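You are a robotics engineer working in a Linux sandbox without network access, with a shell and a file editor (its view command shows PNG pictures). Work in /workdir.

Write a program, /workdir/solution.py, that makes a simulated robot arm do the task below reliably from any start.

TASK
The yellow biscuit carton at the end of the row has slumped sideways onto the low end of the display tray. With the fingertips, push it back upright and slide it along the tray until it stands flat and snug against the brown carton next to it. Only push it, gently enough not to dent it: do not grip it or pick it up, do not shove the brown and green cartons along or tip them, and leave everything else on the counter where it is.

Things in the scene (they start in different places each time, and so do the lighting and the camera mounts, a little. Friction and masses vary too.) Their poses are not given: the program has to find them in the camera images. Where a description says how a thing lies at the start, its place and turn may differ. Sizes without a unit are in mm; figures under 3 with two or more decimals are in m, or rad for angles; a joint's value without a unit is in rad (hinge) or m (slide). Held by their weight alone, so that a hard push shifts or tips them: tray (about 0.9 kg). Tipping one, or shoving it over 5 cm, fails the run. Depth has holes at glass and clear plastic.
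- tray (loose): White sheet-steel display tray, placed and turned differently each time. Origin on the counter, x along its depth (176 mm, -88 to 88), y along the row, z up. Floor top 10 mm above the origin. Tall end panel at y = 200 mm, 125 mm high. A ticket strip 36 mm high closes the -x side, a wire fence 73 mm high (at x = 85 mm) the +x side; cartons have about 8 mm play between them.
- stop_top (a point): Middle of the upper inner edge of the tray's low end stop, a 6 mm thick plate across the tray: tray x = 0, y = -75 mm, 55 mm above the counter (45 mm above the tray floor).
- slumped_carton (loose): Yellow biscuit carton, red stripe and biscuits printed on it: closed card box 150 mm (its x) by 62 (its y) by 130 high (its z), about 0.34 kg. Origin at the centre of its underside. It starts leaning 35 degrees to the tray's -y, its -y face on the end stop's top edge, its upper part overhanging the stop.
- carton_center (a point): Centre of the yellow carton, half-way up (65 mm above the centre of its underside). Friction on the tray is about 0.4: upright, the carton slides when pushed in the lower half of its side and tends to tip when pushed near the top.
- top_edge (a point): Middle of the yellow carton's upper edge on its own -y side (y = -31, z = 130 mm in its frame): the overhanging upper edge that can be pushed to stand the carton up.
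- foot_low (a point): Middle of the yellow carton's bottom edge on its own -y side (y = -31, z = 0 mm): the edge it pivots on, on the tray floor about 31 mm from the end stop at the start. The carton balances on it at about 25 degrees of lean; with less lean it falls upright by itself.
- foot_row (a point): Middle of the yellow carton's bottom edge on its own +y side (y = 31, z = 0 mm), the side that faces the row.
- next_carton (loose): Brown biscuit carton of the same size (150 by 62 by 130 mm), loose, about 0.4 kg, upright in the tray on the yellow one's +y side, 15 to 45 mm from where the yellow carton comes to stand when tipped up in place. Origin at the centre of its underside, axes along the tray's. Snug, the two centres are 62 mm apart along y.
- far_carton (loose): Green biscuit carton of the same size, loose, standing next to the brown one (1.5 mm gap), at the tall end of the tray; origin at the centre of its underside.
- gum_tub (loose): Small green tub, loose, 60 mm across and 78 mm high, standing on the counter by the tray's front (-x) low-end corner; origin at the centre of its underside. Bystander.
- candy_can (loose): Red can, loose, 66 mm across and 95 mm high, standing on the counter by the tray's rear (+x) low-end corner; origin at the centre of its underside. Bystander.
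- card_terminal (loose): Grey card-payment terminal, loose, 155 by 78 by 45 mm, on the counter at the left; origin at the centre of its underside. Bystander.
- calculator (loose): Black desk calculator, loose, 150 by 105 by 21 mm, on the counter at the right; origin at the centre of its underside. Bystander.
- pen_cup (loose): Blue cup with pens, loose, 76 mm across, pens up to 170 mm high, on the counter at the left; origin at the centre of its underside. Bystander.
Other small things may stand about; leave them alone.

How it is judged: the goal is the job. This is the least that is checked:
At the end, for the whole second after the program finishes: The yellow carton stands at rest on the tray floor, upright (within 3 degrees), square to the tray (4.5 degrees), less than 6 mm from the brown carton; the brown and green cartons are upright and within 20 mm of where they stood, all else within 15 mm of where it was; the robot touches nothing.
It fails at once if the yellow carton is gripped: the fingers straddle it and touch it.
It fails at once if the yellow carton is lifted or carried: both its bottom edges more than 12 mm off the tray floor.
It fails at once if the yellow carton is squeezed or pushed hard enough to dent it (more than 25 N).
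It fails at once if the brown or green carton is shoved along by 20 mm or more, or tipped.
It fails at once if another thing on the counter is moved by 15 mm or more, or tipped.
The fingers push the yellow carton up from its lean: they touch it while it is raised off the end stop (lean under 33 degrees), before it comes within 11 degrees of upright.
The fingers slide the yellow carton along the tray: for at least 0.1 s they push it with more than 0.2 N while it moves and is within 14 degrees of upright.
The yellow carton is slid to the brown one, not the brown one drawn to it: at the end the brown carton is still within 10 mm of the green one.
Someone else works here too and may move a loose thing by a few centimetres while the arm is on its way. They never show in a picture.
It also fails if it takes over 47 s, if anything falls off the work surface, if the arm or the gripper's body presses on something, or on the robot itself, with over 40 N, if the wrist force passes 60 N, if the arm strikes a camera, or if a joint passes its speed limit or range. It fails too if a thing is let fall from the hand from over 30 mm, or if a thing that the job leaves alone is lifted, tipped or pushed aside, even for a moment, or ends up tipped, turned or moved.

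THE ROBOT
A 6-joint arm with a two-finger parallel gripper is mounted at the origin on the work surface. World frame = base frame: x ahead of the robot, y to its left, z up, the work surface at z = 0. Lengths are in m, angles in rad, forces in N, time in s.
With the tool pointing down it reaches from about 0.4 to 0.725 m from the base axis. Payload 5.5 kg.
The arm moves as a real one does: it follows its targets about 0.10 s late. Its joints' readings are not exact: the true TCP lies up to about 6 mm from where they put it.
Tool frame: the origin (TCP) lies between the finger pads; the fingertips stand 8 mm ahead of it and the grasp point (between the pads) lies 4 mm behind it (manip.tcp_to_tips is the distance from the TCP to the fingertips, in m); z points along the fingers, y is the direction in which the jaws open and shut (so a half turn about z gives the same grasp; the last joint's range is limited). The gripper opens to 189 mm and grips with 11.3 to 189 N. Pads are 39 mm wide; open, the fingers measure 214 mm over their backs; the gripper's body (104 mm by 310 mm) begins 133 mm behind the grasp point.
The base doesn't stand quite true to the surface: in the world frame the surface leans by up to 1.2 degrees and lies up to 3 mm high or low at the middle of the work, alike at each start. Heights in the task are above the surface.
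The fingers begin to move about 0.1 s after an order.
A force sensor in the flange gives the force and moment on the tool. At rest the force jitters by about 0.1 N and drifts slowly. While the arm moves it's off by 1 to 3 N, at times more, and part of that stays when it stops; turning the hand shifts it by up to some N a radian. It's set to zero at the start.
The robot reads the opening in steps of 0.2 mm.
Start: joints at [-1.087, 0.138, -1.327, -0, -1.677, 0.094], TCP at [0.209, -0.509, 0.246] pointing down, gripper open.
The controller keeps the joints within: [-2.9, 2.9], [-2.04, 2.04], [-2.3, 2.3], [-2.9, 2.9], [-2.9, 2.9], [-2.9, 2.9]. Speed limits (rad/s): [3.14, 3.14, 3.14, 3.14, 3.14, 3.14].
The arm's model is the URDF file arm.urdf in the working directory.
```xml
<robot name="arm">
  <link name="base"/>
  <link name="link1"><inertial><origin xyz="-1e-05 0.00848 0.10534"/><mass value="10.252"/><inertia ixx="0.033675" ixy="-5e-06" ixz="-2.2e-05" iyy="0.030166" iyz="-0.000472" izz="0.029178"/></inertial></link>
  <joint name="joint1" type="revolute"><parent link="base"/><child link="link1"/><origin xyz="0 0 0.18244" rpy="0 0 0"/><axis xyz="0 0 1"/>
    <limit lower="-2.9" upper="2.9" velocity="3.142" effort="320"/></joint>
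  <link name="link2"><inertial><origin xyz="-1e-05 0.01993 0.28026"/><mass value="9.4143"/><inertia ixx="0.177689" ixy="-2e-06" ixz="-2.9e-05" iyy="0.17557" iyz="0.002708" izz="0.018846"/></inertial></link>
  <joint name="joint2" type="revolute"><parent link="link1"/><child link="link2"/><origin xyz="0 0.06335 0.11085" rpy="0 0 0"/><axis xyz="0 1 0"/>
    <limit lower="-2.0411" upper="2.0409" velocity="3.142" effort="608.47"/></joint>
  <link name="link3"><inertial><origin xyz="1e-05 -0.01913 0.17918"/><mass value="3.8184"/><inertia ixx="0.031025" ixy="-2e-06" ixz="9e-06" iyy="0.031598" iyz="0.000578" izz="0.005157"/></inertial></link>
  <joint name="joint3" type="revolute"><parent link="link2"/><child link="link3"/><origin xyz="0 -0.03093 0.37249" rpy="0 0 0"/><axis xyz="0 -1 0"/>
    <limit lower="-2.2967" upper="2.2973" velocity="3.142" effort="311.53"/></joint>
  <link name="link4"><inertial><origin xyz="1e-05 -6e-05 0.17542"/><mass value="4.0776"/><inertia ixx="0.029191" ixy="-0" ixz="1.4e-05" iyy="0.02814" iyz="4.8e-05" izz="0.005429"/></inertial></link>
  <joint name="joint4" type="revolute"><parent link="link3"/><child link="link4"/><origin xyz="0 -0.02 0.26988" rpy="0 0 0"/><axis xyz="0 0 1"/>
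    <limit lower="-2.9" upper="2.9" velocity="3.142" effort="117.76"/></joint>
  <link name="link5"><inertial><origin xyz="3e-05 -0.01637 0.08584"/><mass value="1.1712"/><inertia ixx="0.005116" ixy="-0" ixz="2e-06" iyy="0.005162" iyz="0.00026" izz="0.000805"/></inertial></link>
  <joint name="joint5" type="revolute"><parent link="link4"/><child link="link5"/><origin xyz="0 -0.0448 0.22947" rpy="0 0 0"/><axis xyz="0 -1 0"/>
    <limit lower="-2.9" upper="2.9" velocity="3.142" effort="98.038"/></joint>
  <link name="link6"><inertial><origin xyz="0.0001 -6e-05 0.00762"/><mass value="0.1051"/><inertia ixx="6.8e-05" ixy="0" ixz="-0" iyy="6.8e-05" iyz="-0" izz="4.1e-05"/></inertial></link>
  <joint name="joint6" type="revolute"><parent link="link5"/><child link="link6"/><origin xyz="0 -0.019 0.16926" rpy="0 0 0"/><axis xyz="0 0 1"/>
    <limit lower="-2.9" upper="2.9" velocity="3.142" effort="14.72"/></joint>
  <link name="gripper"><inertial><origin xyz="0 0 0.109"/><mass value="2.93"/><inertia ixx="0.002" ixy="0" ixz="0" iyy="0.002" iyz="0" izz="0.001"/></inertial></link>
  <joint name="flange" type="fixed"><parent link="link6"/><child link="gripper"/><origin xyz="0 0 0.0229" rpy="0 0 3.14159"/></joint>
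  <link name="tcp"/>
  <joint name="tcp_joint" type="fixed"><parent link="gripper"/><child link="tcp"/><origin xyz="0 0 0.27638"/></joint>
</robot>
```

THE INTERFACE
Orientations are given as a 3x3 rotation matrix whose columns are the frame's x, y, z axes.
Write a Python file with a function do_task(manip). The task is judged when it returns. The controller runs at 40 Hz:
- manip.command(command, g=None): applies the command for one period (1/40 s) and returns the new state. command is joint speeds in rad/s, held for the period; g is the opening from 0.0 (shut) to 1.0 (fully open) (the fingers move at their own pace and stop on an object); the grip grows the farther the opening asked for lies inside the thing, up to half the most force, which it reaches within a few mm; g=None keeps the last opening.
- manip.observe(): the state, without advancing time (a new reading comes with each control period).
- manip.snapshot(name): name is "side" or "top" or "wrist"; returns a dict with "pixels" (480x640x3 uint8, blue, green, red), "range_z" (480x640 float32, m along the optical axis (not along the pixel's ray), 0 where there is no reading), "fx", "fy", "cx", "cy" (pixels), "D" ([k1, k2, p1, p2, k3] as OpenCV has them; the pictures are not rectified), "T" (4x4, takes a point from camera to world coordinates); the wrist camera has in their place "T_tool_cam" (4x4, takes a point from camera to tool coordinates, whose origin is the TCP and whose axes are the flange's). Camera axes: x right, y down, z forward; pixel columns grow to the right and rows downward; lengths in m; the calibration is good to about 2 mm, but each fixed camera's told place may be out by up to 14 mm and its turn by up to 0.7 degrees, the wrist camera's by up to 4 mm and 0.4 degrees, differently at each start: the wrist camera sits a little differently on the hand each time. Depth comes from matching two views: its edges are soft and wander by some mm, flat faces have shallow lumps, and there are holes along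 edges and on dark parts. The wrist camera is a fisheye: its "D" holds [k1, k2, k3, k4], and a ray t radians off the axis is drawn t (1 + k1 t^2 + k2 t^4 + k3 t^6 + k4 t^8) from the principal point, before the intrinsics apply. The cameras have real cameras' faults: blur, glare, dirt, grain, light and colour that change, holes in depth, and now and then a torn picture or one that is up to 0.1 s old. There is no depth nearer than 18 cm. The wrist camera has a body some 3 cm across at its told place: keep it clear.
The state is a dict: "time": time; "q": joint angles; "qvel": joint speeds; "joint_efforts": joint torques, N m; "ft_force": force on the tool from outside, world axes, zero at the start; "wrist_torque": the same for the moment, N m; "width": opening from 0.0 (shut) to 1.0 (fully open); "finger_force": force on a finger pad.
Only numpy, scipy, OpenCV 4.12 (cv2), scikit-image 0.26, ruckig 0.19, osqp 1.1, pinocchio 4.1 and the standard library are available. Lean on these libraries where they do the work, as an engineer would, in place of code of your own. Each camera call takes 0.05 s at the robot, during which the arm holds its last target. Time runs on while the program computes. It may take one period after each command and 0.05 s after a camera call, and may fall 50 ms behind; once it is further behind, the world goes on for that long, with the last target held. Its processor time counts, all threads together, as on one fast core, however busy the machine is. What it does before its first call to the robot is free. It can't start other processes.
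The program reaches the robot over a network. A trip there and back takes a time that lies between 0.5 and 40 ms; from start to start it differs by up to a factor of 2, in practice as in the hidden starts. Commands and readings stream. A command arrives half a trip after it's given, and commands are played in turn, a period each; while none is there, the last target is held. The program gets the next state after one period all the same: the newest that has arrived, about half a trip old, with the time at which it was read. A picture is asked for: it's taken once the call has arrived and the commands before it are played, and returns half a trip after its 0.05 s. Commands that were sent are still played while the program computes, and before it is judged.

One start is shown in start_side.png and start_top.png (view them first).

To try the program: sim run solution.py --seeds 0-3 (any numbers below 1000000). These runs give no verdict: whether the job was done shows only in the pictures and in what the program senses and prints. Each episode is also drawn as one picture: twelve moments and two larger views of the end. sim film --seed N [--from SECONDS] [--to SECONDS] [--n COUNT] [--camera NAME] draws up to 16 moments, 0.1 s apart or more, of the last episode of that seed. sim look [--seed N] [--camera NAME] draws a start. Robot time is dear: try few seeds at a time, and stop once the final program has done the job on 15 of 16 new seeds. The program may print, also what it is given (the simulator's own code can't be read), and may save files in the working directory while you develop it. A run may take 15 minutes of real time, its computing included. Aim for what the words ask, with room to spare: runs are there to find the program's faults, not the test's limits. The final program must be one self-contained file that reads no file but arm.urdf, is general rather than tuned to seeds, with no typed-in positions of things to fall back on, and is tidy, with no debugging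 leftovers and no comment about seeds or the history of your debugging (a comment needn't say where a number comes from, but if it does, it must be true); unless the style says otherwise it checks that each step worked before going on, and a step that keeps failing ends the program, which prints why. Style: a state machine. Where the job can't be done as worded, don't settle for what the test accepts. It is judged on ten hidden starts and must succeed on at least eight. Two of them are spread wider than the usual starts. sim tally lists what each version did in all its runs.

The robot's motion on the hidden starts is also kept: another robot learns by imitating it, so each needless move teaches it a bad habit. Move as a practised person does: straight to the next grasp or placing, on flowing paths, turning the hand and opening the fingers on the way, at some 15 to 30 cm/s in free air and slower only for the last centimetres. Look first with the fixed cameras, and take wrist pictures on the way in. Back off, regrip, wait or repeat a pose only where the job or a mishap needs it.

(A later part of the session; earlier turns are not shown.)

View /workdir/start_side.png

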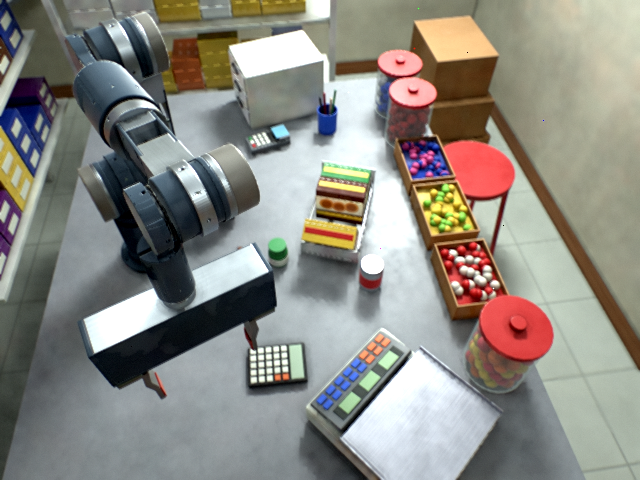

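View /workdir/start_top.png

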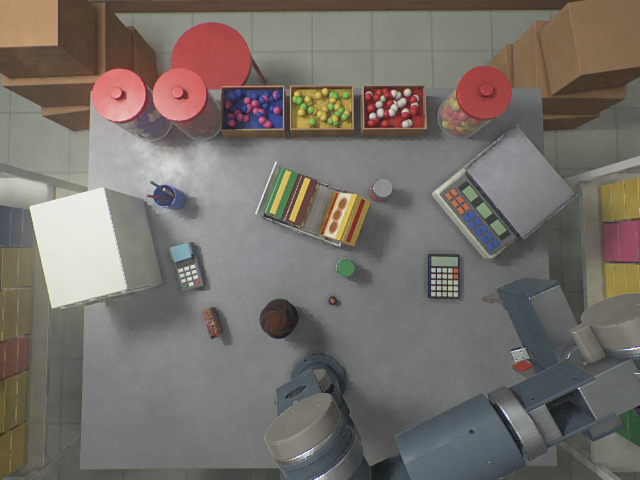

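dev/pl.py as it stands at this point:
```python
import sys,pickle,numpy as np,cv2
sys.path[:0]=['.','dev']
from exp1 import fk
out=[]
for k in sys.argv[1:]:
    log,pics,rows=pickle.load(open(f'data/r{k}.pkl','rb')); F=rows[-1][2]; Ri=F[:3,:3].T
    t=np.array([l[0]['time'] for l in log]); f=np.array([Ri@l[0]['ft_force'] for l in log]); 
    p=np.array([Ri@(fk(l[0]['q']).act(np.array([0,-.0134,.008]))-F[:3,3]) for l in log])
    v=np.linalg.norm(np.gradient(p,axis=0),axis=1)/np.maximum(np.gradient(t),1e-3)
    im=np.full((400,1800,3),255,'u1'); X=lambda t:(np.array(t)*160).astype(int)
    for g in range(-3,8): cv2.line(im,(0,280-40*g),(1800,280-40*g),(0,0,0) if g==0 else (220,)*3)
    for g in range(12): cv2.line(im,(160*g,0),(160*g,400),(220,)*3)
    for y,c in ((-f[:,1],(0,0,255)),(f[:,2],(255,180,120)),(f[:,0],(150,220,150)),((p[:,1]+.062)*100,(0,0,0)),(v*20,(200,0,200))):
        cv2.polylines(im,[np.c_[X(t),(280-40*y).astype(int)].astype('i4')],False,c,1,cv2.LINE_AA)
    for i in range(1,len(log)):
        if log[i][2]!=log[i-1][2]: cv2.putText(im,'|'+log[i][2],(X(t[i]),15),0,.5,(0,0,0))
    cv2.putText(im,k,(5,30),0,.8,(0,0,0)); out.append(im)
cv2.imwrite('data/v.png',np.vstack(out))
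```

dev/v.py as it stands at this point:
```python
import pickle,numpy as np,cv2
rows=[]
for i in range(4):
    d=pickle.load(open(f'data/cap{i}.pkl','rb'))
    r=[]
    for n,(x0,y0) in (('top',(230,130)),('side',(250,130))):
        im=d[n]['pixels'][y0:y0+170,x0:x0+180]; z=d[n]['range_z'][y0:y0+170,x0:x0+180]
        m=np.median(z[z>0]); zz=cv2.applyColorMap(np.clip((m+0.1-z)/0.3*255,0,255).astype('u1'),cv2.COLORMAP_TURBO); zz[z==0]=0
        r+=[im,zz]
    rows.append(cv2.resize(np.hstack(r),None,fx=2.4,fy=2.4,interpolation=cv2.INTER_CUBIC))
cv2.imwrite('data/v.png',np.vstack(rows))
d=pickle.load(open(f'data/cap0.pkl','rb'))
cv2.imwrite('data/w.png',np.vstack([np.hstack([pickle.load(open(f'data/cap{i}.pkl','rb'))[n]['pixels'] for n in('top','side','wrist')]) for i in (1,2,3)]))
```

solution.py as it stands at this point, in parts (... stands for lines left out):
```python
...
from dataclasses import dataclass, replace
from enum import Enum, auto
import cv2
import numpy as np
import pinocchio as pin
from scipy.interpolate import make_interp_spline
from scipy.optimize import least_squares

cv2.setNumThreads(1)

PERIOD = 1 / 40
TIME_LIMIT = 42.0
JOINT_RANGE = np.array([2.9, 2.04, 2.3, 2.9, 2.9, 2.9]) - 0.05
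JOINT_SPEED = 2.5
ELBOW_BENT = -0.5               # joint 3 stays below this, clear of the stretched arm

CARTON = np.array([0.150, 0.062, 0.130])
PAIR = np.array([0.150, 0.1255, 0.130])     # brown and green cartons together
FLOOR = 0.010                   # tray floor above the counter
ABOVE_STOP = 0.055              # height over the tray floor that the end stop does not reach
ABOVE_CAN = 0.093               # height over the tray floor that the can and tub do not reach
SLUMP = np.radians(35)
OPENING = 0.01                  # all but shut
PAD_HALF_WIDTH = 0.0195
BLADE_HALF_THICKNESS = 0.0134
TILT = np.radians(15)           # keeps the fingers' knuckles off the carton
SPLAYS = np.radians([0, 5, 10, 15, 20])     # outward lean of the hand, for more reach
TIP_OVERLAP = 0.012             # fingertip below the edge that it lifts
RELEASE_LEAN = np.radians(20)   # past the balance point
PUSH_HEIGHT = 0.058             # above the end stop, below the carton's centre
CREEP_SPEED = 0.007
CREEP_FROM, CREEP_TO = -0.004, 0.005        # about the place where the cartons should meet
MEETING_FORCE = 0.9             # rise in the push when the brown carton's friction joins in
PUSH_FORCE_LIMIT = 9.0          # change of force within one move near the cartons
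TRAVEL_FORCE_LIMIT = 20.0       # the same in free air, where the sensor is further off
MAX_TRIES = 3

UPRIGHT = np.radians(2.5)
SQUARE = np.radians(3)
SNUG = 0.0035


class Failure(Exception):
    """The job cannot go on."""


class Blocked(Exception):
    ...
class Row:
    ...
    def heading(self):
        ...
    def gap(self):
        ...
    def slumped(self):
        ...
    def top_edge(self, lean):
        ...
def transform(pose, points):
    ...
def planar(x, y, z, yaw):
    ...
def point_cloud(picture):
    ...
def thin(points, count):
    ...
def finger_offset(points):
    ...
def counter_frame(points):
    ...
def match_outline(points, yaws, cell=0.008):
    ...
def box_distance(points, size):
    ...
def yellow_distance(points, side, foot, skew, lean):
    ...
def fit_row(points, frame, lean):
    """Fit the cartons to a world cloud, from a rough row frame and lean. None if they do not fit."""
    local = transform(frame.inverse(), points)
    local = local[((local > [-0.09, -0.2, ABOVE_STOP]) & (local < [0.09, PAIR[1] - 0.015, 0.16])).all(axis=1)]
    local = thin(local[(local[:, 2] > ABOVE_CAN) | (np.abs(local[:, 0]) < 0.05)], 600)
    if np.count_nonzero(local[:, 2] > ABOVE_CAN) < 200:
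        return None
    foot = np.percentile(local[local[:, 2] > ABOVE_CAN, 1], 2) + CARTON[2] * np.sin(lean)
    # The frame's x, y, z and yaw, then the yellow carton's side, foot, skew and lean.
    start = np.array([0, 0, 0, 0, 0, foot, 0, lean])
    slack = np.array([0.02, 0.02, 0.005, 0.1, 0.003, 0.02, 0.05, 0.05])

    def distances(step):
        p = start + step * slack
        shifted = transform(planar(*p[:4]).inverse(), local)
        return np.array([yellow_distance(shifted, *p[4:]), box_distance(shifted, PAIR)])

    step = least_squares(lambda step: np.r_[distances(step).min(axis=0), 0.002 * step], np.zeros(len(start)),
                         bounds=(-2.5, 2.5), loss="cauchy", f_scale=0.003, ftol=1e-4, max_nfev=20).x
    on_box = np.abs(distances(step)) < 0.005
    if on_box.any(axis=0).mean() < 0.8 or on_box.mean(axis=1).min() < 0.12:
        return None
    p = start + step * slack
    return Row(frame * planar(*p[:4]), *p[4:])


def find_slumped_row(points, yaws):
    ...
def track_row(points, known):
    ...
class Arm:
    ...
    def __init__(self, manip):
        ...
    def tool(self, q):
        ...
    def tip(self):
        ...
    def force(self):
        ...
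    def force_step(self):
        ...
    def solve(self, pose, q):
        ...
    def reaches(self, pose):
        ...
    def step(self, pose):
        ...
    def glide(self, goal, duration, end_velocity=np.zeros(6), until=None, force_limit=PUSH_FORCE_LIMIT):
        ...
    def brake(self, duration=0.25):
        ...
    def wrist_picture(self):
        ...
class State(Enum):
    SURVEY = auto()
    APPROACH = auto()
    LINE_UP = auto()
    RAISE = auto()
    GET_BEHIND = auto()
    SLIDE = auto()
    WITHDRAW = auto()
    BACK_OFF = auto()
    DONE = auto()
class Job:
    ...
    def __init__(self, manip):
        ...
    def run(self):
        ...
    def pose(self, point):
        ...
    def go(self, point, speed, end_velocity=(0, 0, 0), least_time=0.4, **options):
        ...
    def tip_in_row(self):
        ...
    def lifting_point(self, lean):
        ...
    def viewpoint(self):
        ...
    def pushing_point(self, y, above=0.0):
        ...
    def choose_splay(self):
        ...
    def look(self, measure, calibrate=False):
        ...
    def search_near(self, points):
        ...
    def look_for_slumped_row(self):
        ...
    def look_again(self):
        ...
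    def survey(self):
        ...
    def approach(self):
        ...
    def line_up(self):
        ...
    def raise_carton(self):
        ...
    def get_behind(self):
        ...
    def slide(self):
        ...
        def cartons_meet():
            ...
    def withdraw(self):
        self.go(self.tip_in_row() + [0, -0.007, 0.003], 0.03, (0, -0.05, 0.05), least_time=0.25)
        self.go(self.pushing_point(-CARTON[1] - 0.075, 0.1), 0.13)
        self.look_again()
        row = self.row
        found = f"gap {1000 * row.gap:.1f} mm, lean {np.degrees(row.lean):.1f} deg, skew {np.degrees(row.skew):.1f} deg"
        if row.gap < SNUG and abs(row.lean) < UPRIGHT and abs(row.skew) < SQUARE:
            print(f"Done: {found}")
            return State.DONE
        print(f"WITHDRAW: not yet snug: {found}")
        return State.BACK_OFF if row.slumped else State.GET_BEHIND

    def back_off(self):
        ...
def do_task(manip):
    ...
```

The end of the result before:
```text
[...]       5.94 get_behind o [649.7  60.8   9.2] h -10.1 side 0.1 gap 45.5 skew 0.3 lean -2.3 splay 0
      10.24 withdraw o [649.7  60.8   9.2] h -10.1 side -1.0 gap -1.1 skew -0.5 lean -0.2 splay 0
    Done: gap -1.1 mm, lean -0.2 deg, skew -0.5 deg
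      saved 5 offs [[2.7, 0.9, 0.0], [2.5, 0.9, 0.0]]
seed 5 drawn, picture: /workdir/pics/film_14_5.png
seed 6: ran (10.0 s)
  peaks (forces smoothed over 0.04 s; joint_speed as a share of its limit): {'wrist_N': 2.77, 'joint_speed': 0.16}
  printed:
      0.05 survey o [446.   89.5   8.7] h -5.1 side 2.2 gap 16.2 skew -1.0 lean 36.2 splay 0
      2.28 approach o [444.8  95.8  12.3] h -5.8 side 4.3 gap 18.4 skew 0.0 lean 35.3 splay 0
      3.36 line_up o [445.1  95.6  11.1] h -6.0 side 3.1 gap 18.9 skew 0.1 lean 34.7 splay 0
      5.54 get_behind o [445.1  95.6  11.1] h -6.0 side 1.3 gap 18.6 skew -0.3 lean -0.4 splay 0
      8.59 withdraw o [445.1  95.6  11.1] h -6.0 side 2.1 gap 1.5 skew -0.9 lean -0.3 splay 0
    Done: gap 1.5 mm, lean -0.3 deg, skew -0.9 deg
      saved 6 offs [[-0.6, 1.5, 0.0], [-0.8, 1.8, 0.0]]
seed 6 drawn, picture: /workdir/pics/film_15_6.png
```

```bash
cd /workdir; sed -i 's/f=np.array(\[Ri@l\[0\]\[.ft_force.\] for l in log\]); /&f-=np.median(f[(t>3.6)\&(t<5.5)],axis=0);/' dev/pl.py; python dev/pl.py 3 4 5 6
```

View /workdir/data/v.png

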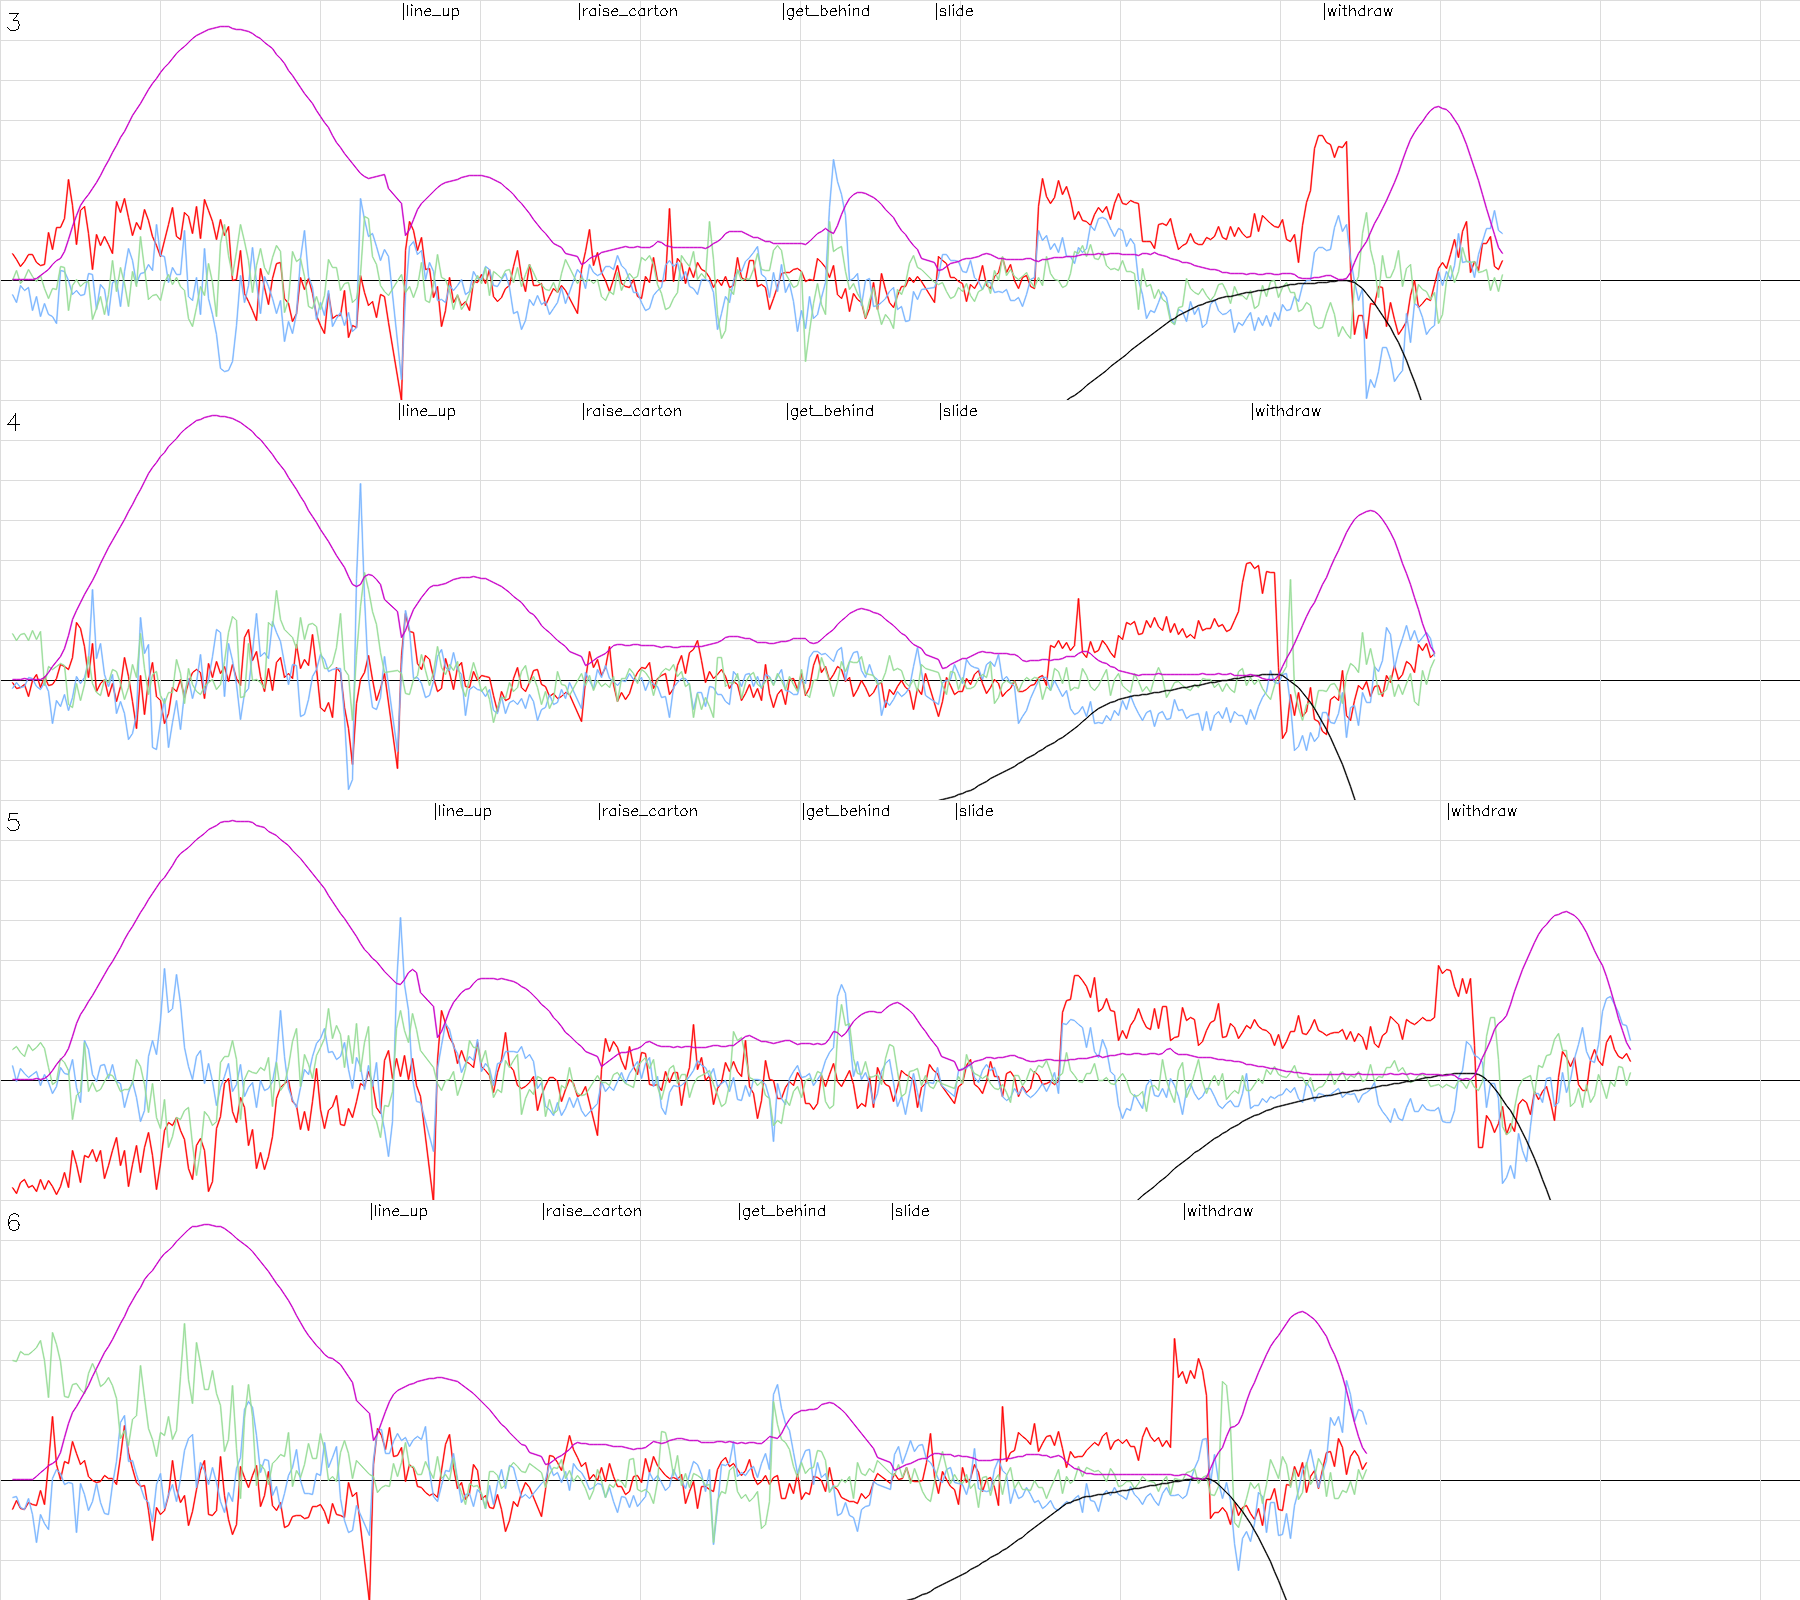

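```bash
cd /workdir; python - <<'E'
s=open('solution.py').read()
s=s.replace('''0.1), 0.13)
        self.look_again()''','''0.1), 0.13)
        self.arm.brake(ARM_LAG)
        self.look_again()''').replace("TIME_LIMIT =","ARM_LAG = 0.15                  # until the arm has caught up with a target at rest\nTIME_LIMIT =",1).replace("SNUG = 0.0035","SNUG = 0.004")
open('solution.py','w').write(s)
E
cat > dev/inj1.py <<'E'

_s=Job.survey
def _sv(self):
    r=_s(self); self.row=replace(self.row,frame=self.row.frame*planar(0.035,0.04,0,np.radians(9))); return r
Job.survey=_sv
SPLAYS=np.radians([15])
E
cat > dev/inj2.py <<'E'

_r=Job.raise_carton; _sl=Job.slide; _n=[0,0]
def _rr(self):
    _n[0]+=1
    if _n[0]==1:
        self.go(self.lifting_point(np.radians(32)),0.04); self.look_again(); print('slumped',self.row.slumped); raise Blocked
    return _r(self)
def _ss(self):
    _n[1]+=1
    if _n[1]==1:
        self.go(self.pushing_point(-0.062-0.007),0.025); return State.WITHDRAW
    return _sl(self)
Job.raise_carton=_rr; Job.slide=_ss
E
cat solution.py dev/inj1.py dev/hook.py > dev/try1.py; sim run dev/try1.py --seeds 7; cat solution.py dev/inj2.py dev/hook.py > dev/try2.py; sim run dev/try2.py --seeds 8; python dev/pl.py 7
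cat > dev/ba.py <<'E'
import sys,pickle,numpy as np,cv2
out=[]
for k in sys.argv[1:]:
    log,pics,rows=pickle.load(open(f'data/r{k}.pkl','rb'))
    a,b=pics[0]['s']['pixels'],pics[-1]['s']['pixels']
    g=lambda im:cv2.equalizeHist(cv2.cvtColor(im[120:350,130:490],cv2.COLOR_BGR2GRAY))
    w=pics[-2]['s']['pixels'][170:310,170:390]; w=np.clip(w*(230./np.percentile(w,97)),0,255).astype('u1')
    im=np.hstack([np.dstack([g(b),g(b),g(a)]),cv2.resize(w,(360,230),interpolation=cv2.INTER_CUBIC)]).copy(); cv2.putText(im,k,(5,25),0,.8,(0,255,255),2); out.append(im)
if len(out)%2: out.append(out[0]*0)
cv2.imwrite('data/w.png',cv2.resize(np.vstack([np.hstack(out[i:i+2]) for i in range(0,len(out),2)]),None,fx=1.3,fy=1.3))
E
python dev/ba.py 0 1 2 3 4 5 6 7 8
```

View /workdir/data/w.png

```text
seed 7: ran (11.75 s)
  peaks (forces smoothed over 0.04 s; joint_speed as a share of its limit): {'wrist_N': 2.98, 'joint_speed': 0.19}
  printed:
      0.05 survey o [702.  158.9  12.1] h -4.7 side 2.0 gap 33.2 skew 0.6 lean 33.7 splay 0
      3.33 approach o [655.1 127.6   9.3] h -12.8 side -2.3 gap 28.8 skew -0.0 lean 35.4 splay 15
      4.51 line_up o [653.  128.9   8.2] h -12.6 side -1.8 gap 29.9 skew -0.0 lean 34.6 splay 15
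      6.64 get_behind o [653.  128.9   8.2] h -12.6 side -0.8 gap 30.8 skew 0.3 lean -0.4 splay 15
      10.34 withdraw o [653.  128.9   8.2] h -12.6 side -3.1 gap 2.2 skew 1.2 lean -0.5 splay 15
    Done: gap 2.2 mm, lean -0.5 deg, skew 1.2 deg
      saved 7 offs [[-1.2, -1.6, 0.0], [-1.1, -1.3, 0.0]]
seed 7 drawn, picture: /workdir/pics/film_16_7.png
1 run
seed 8: ran (19.34 s)
  peaks (forces smoothed over 0.04 s; joint_speed as a share of its limit): {'wrist_N': 2.9, 'joint_speed': 0.16}
  printed:
      0.05 survey o [572.  252.8  15. ] h 12.7 side 2.3 gap 26.2 skew 0.9 lean 36.0 splay 0
      3.56 approach o [566.3 261.8   5.9] h 12.5 side 6.1 gap 30.1 skew 0.3 lean 34.7 splay 0
      4.73 line_up o [567.9 262.1   5.5] h 12.7 side 4.0 gap 29.9 skew 0.1 lean 35.0 splay 0
      5.44 raise_carton o [567.9 262.1   5.5] h 12.7 side 2.6 gap 70.7 skew -5.3 lean 7.2 splay 0
    slumped False
    RAISE: the hand is blocked
      7.07 back_off o [566.3 262.7   5.8] h 13.0 side 5.2 gap 28.7 skew -0.0 lean 35.7 splay 0
      8.52 line_up o [566.8 261.5   5.5] h 12.7 side 5.5 gap 28.9 skew 0.4 lean 35.6 splay 0
      10.70 get_behind o [566.8 261.5   5.5] h 12.7 side 3.3 gap 29.9 skew -0.2 lean -1.2 splay 0
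      13.43 withdraw o [566.8 261.5   5.5] h 12.7 side 3.7 gap 6.5 skew -1.0 lean -0.2 splay 0
    WITHDRAW: not yet snug: gap 6.5 mm, lean -0.2 deg, skew -1.0 deg
      15.28 get_behind o [566.8 261.5   5.5] h 12.7 side 3.0 gap 7.1 skew -1.1 lean -0.4 splay 0
      17.93 withdraw o [566.8 261.5   5.5] h 12.7 side 3.2 gap 0.7 skew -1.1 lean -0.2 splay 0
    Done: gap 0.7 mm, lean -0.2 deg, skew -1.1 deg
      saved 8 offs [[-1.8, -0.9, 0.0], [-1.9, -1.2, 0.0], [-1.9, -1.2, 0.0]]
seed 8 drawn, picture: /workdir/pics/film_17_8.png
1 run
```

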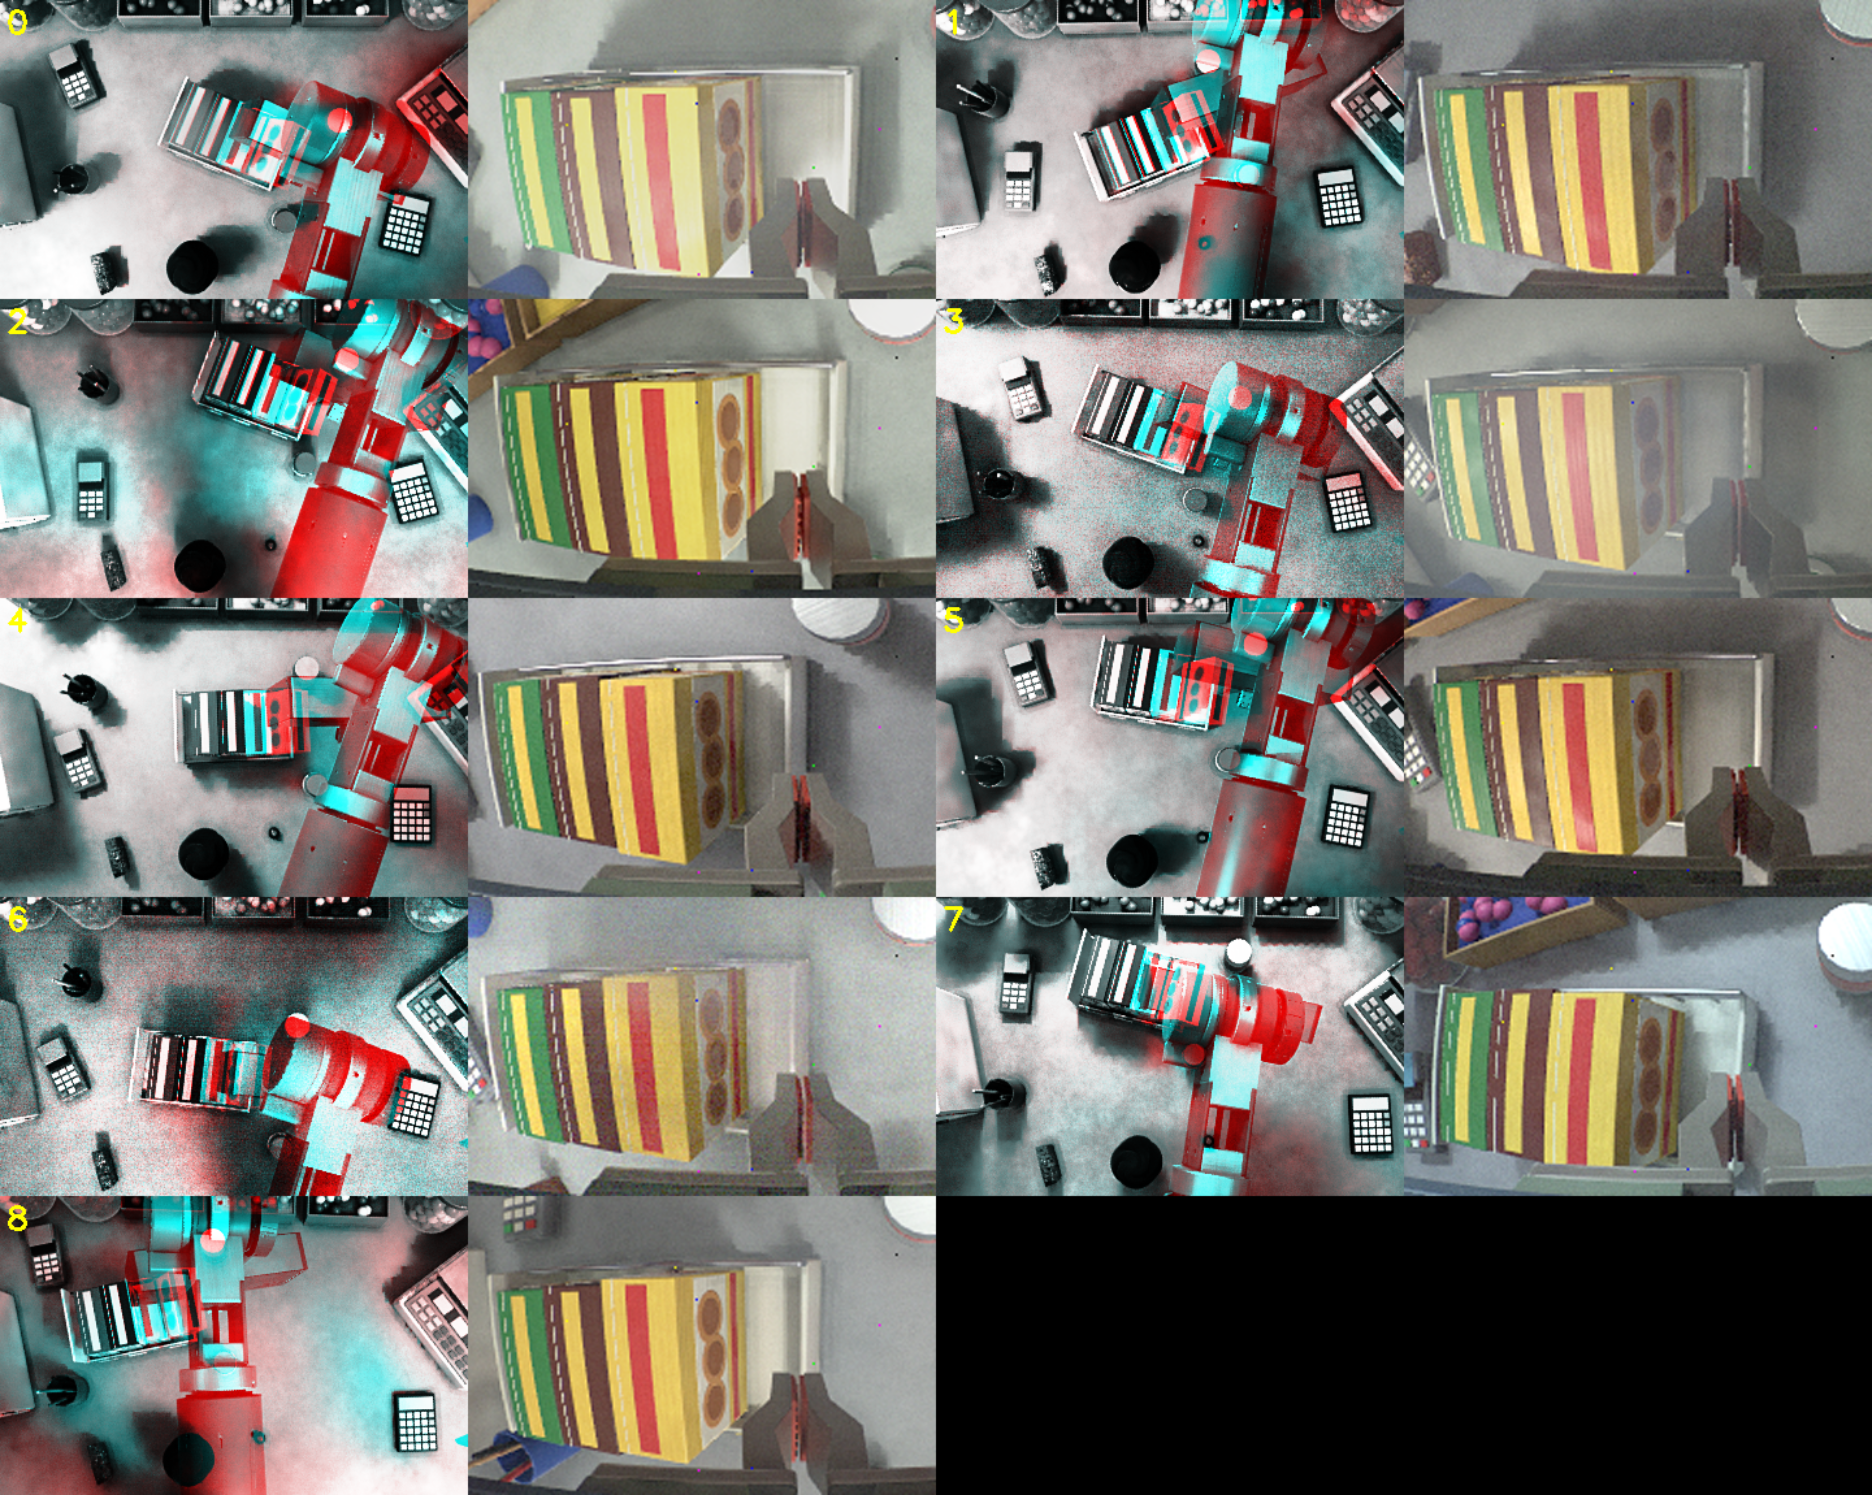

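```bash
cd /workdir; python - <<'E'
s=open('solution.py').read()
s=s.replace('''    on_box = np.abs(distances(step)) < 0.005
    if on_box.any(axis=0).mean() < 0.8 or on_box.mean(axis=1).min() < 0.12:
        return None
''','''    misfit = distances(step)
    for box in (0, 1):
        own = np.abs(misfit[box, misfit.argmin(axis=0) == box])
        if len(own) < 60 or np.mean(own < 0.004) < 0.8:
            return None
''')
open('solution.py','w').write(s)
open('/tmp/solution.py','w').write(s.replace("        if len(own) < 60","        print('[%d %.2f]'%(len(own),np.mean(own<.004)),end=' ')\n        if len(own) < 60"))
E
sed "s#sys.path\[:0\]=\['.','dev'\]#sys.path[:0]=['/tmp','dev']#; s/else: j.look(lambda P:(raw.append.*j.row)\[1\]); t=time.process_time(); j.look_again()/else: j.look_again()/" dev/replay.py > dev/replay2.py; OMP_NUM_THREADS=1 python dev/replay2.py 0 1 2 3 4 5 6 7 8 | grep -v ' end '
sed "s#sys.path\[:0\]=\['.','dev'\]#sys.path[:0]=['/tmp','dev']#" dev/off.py > dev/off2.py; python dev/off2.py | head -12
cat > dev/sweep.py <<'E'
import sys,numpy as np,itertools
sys.path[:0]=['.']
from solution import *
class M:
    tcp_to_tips=.008
    def __init__(s): s.q=np.array([-1.087,0.138,-1.327,0,-1.677,0.094]); s.t=0; s.vm=0; s.q3=-9
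    def observe(s): return dict(q=s.q,time=s.t,ft_force=np.zeros(3))
    def command(s,v,g): s.q=s.q+v/40; s.t+=.025; s.vm=max(s.vm,abs(v).max()); s.q3=max(s.q3,s.q[2]); return s.observe()
for x,y,h in itertools.product((.40,.55,.70),(-.1,.1,.32),(-45,0,25,45)):
    m=M(); j=Job(m); j.row=Row(planar(x,y,.01,np.radians(h)),0,-.092,0,SLUMP); j.look=lambda *a,**k:None
    try:
        j.approach(); j.line_up(); j.raise_carton(); j.row=replace(j.row,lean=0); j.get_behind(); j.slide(); j.row=replace(j.row,foot=-.062); 
        import io,contextlib
        with contextlib.redirect_stdout(io.StringIO()): j.withdraw()
        r='ok'
    except Failure as e: r=e
    print(x,y,h,r,'splay %.0f vmax %.2f q3 %.2f t %.1f'%(np.degrees(j.splay),m.vm,m.q3,m.t))
E
python dev/sweep.py; python dev/pl.py 7 8
```

View /workdir/data/v.png

```text
[387 0.87] [448 0.90] 0 survey   o [549.7  35.8  17.7] h -22.1 side -7.3 gap 43.1 skew -0.5 lean 35.0 0.127
[354 1.00] [307 1.00] 0 approach o [536.3  34.8  14. ] h -22.0 side 0.6 gap 42.4 skew -0.0 lean 35.5 0.067
[318 1.00] [343 1.00] 0 line_up  o [535.2  34.7  12.1] h -22.3 side 2.1 gap 42.4 skew 0.0 lean 35.4 0.037
[347 1.00] [357 1.00] 0 raise_ca o [535.2  34.7  12.1] h -22.3 side 1.5 gap 44.5 skew -0.0 lean -2.5 0.017
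[310 1.00] [378 1.00] 0 withdraw o [535.2  34.7  12.1] h -22.3 side 0.9 gap -3.2 skew -0.5 lean -0.6 0.021
[371 0.95] [436 0.88] 1 survey   o [519.8  91.1   5.7] h 21.5 side -3.6 gap 15.8 skew -1.0 lean 36.6 0.111
[373 1.00] [420 1.00] 1 approach o [524.4  69.5  10.2] h 20.1 side -1.5 gap 16.4 skew 0.7 lean 34.6 0.053
[323 1.00] [408 1.00] 1 line_up  o [523.6  68.9   9.6] h 20.4 side -0.8 gap 15.9 skew 0.4 lean 35.1 0.047
[336 1.00] [290 1.00] 1 raise_ca o [523.6  68.9   9.6] h 20.4 side -1.2 gap 14.0 skew -0.1 lean -0.2 0.021
[315 1.00] [304 1.00] 1 withdraw o [523.6  68.9   9.6] h 20.4 side -0.5 gap -2.6 skew 0.7 lean -0.3 0.021
[365 0.93] [407 0.86] 2 survey   o [661.4 -22.6  -2.9] h -20.6 side -0.3 gap 31.2 skew -0.6 lean 37.1 0.118
[382 1.00] [356 1.00] 2 approach o [663.8 -24.4  10.3] h -19.8 side 0.3 gap 30.5 skew 0.3 lean 35.1 0.048
[310 1.00] [363 1.00] 2 line_up  o [663.5 -23.9   8.8] h -19.3 side 0.8 gap 31.1 skew 0.2 lean 34.9 0.041
[332 1.00] [273 1.00] 2 raise_ca o [663.5 -23.9   8.8] h -19.3 side -0.7 gap 32.2 skew -0.1 lean -1.7 0.024
[313 1.00] [304 1.00] 2 withdraw o [663.5 -23.9   8.8] h -19.3 side 0.6 gap -4.8 skew 0.2 lean -0.3 0.023
[370 0.92] [424 0.85] 3 survey   o [581.5  92.2  22.1] h -17.4 side -2.2 gap 33.3 skew -0.3 lean 36.1 0.119
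[331 1.00] [344 0.99] 3 approach o [564.2  90.3   8.4] h -18.5 side 3.0 gap 34.2 skew -0.5 lean 34.8 0.045
[320 1.00] [376 1.00] 3 line_up  o [564.6  90.7   7.6] h -19.1 side 2.5 gap 34.3 skew -0.2 lean 35.0 0.048
[338 1.00] [292 1.00] 3 get_behi o [564.6  90.7   7.6] h -19.1 side 2.9 gap 36.2 skew 0.3 lean -0.5 0.024
[475 1.00] [412 1.00] 3 withdraw o [564.6  90.7   7.6] h -19.1 side 0.3 gap 1.6 skew -0.6 lean -0.4 0.032
[377 0.93] [438 0.87] 4 survey   o [547.8  22.7  14.2] h 4.5 side -4.9 gap 21.8 skew -1.6 lean 35.5 0.112
[344 0.99] [372 1.00] 4 approach o [540.5  28.2  13.5] h 3.3 side -2.9 gap 17.8 skew 0.3 lean 34.8 0.051
[328 1.00] [402 1.00] 4 line_up  o [540.4  28.9  12.2] h 3.3 side -2.6 gap 17.5 skew -0.0 lean 35.3 0.042
[337 1.00] [296 1.00] 4 get_behi o [540.4  28.9  12.2] h 3.3 side -3.4 gap 17.7 skew 0.2 lean 0.1 0.027
[484 1.00] [391 1.00] 4 withdraw o [540.4  28.9  12.2] h 3.3 side -1.6 gap 0.2 skew 0.7 lean -0.3 0.033
[371 0.93] [460 0.90] 5 survey   o [651.8  60.7   4.7] h -11.1 side 2.5 gap 43.6 skew -2.4 lean 36.1 0.101
[335 1.00] [331 1.00] 5 approach o [649.7  60.   10.6] h -10.0 side -1.0 gap 43.5 skew -0.3 lean 35.3 0.041
[307 1.00] [337 1.00] 5 line_up  o [649.7  60.8   9.2] h -10.1 side -0.6 gap 43.6 skew -0.2 lean 35.5 0.043
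[337 1.00] [293 1.00] 5 get_behi o [649.7  60.8   9.2] h -10.1 side 0.1 gap 45.5 skew 0.3 lean -2.3 0.025
[465 1.00] [414 1.00] 5 withdraw o [649.7  60.8   9.2] h -10.1 side -1.0 gap -1.1 skew -0.5 lean -0.2 0.024
[381 0.92] [458 0.91] 6 survey   o [446.   89.5   8.7] h -5.1 side 2.2 gap 16.2 skew -1.0 lean 36.2 0.094
[370 1.00] [390 1.00] 6 approach o [444.8  95.8  12.3] h -5.8 side 4.3 gap 18.4 skew 0.0 lean 35.3 0.044
[329 1.00] [404 1.00] 6 line_up  o [445.1  95.6  11.1] h -6.0 side 3.1 gap 18.9 skew 0.1 lean 34.7 0.053
[333 1.00] [289 1.00] 6 get_behi o [445.1  95.6  11.1] h -6.0 side 1.3 gap 18.6 skew -0.3 lean -0.4 0.024
[489 1.00] [410 1.00] 6 withdraw o [445.1  95.6  11.1] h -6.0 side 2.1 gap 1.5 skew -0.9 lean -0.3 0.029
[351 0.89] [441 0.90] 7 survey   o [658.5 128.3  11.7] h -13.7 side 2.0 gap 33.2 skew 0.6 lean 33.7 0.111
[324 1.00] [746 1.00] 7 approach o [655.1 127.5   9.3] h -12.7 side -2.9 gap 28.8 skew -0.1 lean 35.4 0.061
[335 1.00] [386 1.00] 7 line_up  o [653.  128.9   8.2] h -12.6 side -1.8 gap 29.9 skew -0.0 lean 34.6 0.057
[367 1.00] [354 1.00] 7 get_behi o [653.  128.9   8.2] h -12.6 side -0.8 gap 30.2 skew 0.2 lean -0.1 0.021
[431 1.00] [407 1.00] 7 withdraw o [653.  128.9   8.2] h -12.6 side -3.1 gap 2.2 skew 1.2 lean -0.5 0.020
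[367 0.91] [478 0.91] 8 survey   o [572.  252.8  15. ] h 12.7 side 2.3 gap 26.2 skew 0.9 lean 36.0 0.103
[348 1.00] [350 1.00] 8 approach o [566.3 261.8   5.9] h 12.5 side 6.1 gap 30.1 skew 0.3 lean 34.7 0.055
[334 1.00] [372 1.00] 8 line_up  o [567.9 262.1   5.5] h 12.7 side 4.0 gap 29.9 skew 0.1 lean 35.0 0.044
[297 0.49] [297 1.00] [418 1.00] 8 raise_ca o [567.9 262.1   5.5] h 12.7 side 4.8 gap 29.5 skew -0.2 lean 32.4 0.062
[341 0.45] [341 1.00] [330 1.00] 8 back_off o [567.9 262.1   5.5] h 12.7 side 2.1 gap 28.6 skew 0.0 lean 35.7 0.053
[331 1.00] [379 1.00] 8 line_up  o [567.4 261.6   5.4] h 12.8 side 4.8 gap 28.6 skew 0.1 lean 36.0 0.044
[340 1.00] [278 1.00] 8 get_behi o [567.4 261.6   5.4] h 12.8 side 3.2 gap 30.1 skew -0.3 lean -1.3 0.022
[462 1.00] [433 1.00] 8 withdraw o [567.4 261.6   5.4] h 12.8 side 4.5 gap 6.7 skew -0.8 lean -0.2 0.028
[333 1.00] [275 1.00] 8 get_behi o [567.4 261.6   5.4] h 12.8 side 3.2 gap 7.2 skew -1.0 lean -0.3 0.024
[473 1.00] [405 1.00] 8 withdraw o [567.4 261.6   5.4] h 12.8 side 3.8 gap 1.0 skew -0.9 lean -0.1 0.025
[387 0.87] [448 0.90] 0 top o [549.7  35.8  17.7] h -22.1 side -7.3 gap 43.1 skew -0.5 lean 35.0 0.115
[388 0.89] [468 0.89] 0 top2 o [550.8  35.5  17.7] h -21.6 side 0.3 gap 45.0 skew 0.5 lean 34.0 0.102
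[292 0.75] 0 side None 0.102
[371 0.95] [436 0.88] 1 top o [519.8  91.1   5.7] h 21.5 side -3.6 gap 15.8 skew -1.0 lean 36.6 0.103
[374 0.95] [449 0.86] 1 top2 o [520.1  92.7   6. ] h 22.5 side -6.6 gap 16.0 skew -2.8 lean 36.8 0.11
[268 0.68] 1 side None 0.097
[370 0.92] [424 0.85] 2 top o [581.5  92.2  22.1] h -17.4 side -2.2 gap 33.3 skew -0.3 lean 36.1 0.093
[369 0.92] [455 0.87] 2 top2 o [580.1  92.2  21.6] h -17.3 side 0.0 gap 31.1 skew -0.8 lean 36.7 0.096
[260 0.68] 2 side None 0.106
[377 0.93] [438 0.87] 3 top o [547.8  22.7  14.2] h 4.5 side -4.9 gap 21.8 skew -1.6 lean 35.5 0.105
[373 0.92] [421 0.90] 3 top2 o [547.9  24.8  13.9] h 5.7 side -7.5 gap 22.5 skew -2.5 lean 35.7 0.107
[300 0.76] 3 side None 0.118
0.4 -0.1 -45 ok splay 0 vmax 0.77 q3 -1.33 t 8.6
0.4 -0.1 0 ok splay 0 vmax 1.35 q3 -1.16 t 8.7
0.4 -0.1 25 ok splay 0 vmax 1.19 q3 -0.72 t 9.2
0.4 -0.1 45 ok splay 0 vmax 1.32 q3 -0.23 t 9.7
0.4 0.1 -45 the tray is out of reach splay 20 vmax 0.00 q3 -9.00 t 0.0
0.4 0.1 0 ok splay 0 vmax 0.65 q3 -1.33 t 9.5
0.4 0.1 25 ok splay 0 vmax 0.68 q3 -1.16 t 9.9
0.4 0.1 45 ok splay 0 vmax 0.67 q3 -0.80 t 10.4
0.4 0.32 -45 the tray is out of reach splay 20 vmax 0.00 q3 -9.00 t 0.0
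0.4 0.32 0 ok splay 0 vmax 0.60 q3 -1.33 t 10.6
0.4 0.32 25 ok splay 0 vmax 0.59 q3 -1.33 t 10.9
0.4 0.32 45 ok splay 0 vmax 0.60 q3 -0.90 t 11.3
0.55 -0.1 -45 ok splay 0 vmax 0.44 q3 -1.33 t 8.9
0.55 -0.1 0 ok splay 0 vmax 0.87 q3 -0.66 t 9.3
0.55 -0.1 25 ok splay 20 vmax 1.18 q3 -0.36 t 9.8
0.55 -0.1 45 the tray is out of reach splay 20 vmax 0.00 q3 -9.00 t 0.0
0.55 0.1 -45 ok splay 0 vmax 0.54 q3 -1.33 t 9.8
0.55 0.1 0 ok splay 0 vmax 0.46 q3 -1.18 t 9.9
0.55 0.1 25 ok splay 0 vmax 0.88 q3 -0.42 t 10.5
0.55 0.1 45 ok splay 20 vmax 1.04 q3 -0.29 t 10.8
0.55 0.32 -45 ok splay 0 vmax 0.98 q3 -1.33 t 10.9
0.55 0.32 0 ok splay 0 vmax 0.55 q3 -1.33 t 10.9
0.55 0.32 25 ok splay 0 vmax 0.57 q3 -0.74 t 11.3
0.55 0.32 45 ok splay 10 vmax 0.95 q3 -0.17 t 11.7
0.7 -0.1 -45 ok splay 0 vmax 0.36 q3 -1.33 t 9.4
0.7 -0.1 0 ok splay 15 vmax 0.87 q3 -0.49 t 10.0
0.7 -0.1 25 the tray is out of reach splay 20 vmax 0.00 q3 -9.00 t 0.0
0.7 -0.1 45 the tray is out of reach splay 20 vmax 0.00 q3 -9.00 t 0.0
0.7 0.1 -45 ok splay 0 vmax 0.51 q3 -1.33 t 10.1
0.7 0.1 0 ok splay 0 vmax 0.73 q3 -0.51 t 10.5
0.7 0.1 25 the tray is out of reach splay 20 vmax 0.00 q3 -9.00 t 0.0
0.7 0.1 45 the tray is out of reach splay 20 vmax 0.00 q3 -9.00 t 0.0
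0.7 0.32 -45 ok splay 0 vmax 0.73 q3 -1.33 t 11.1
0.7 0.32 0 ok splay 0 vmax 0.49 q3 -0.88 t 11.3
0.7 0.32 25 ok splay 15 vmax 0.73 q3 -0.42 t 11.7
0.7 0.32 45 the tray is out of reach splay 20 vmax 0.00 q3 -9.00 t 0.0
```

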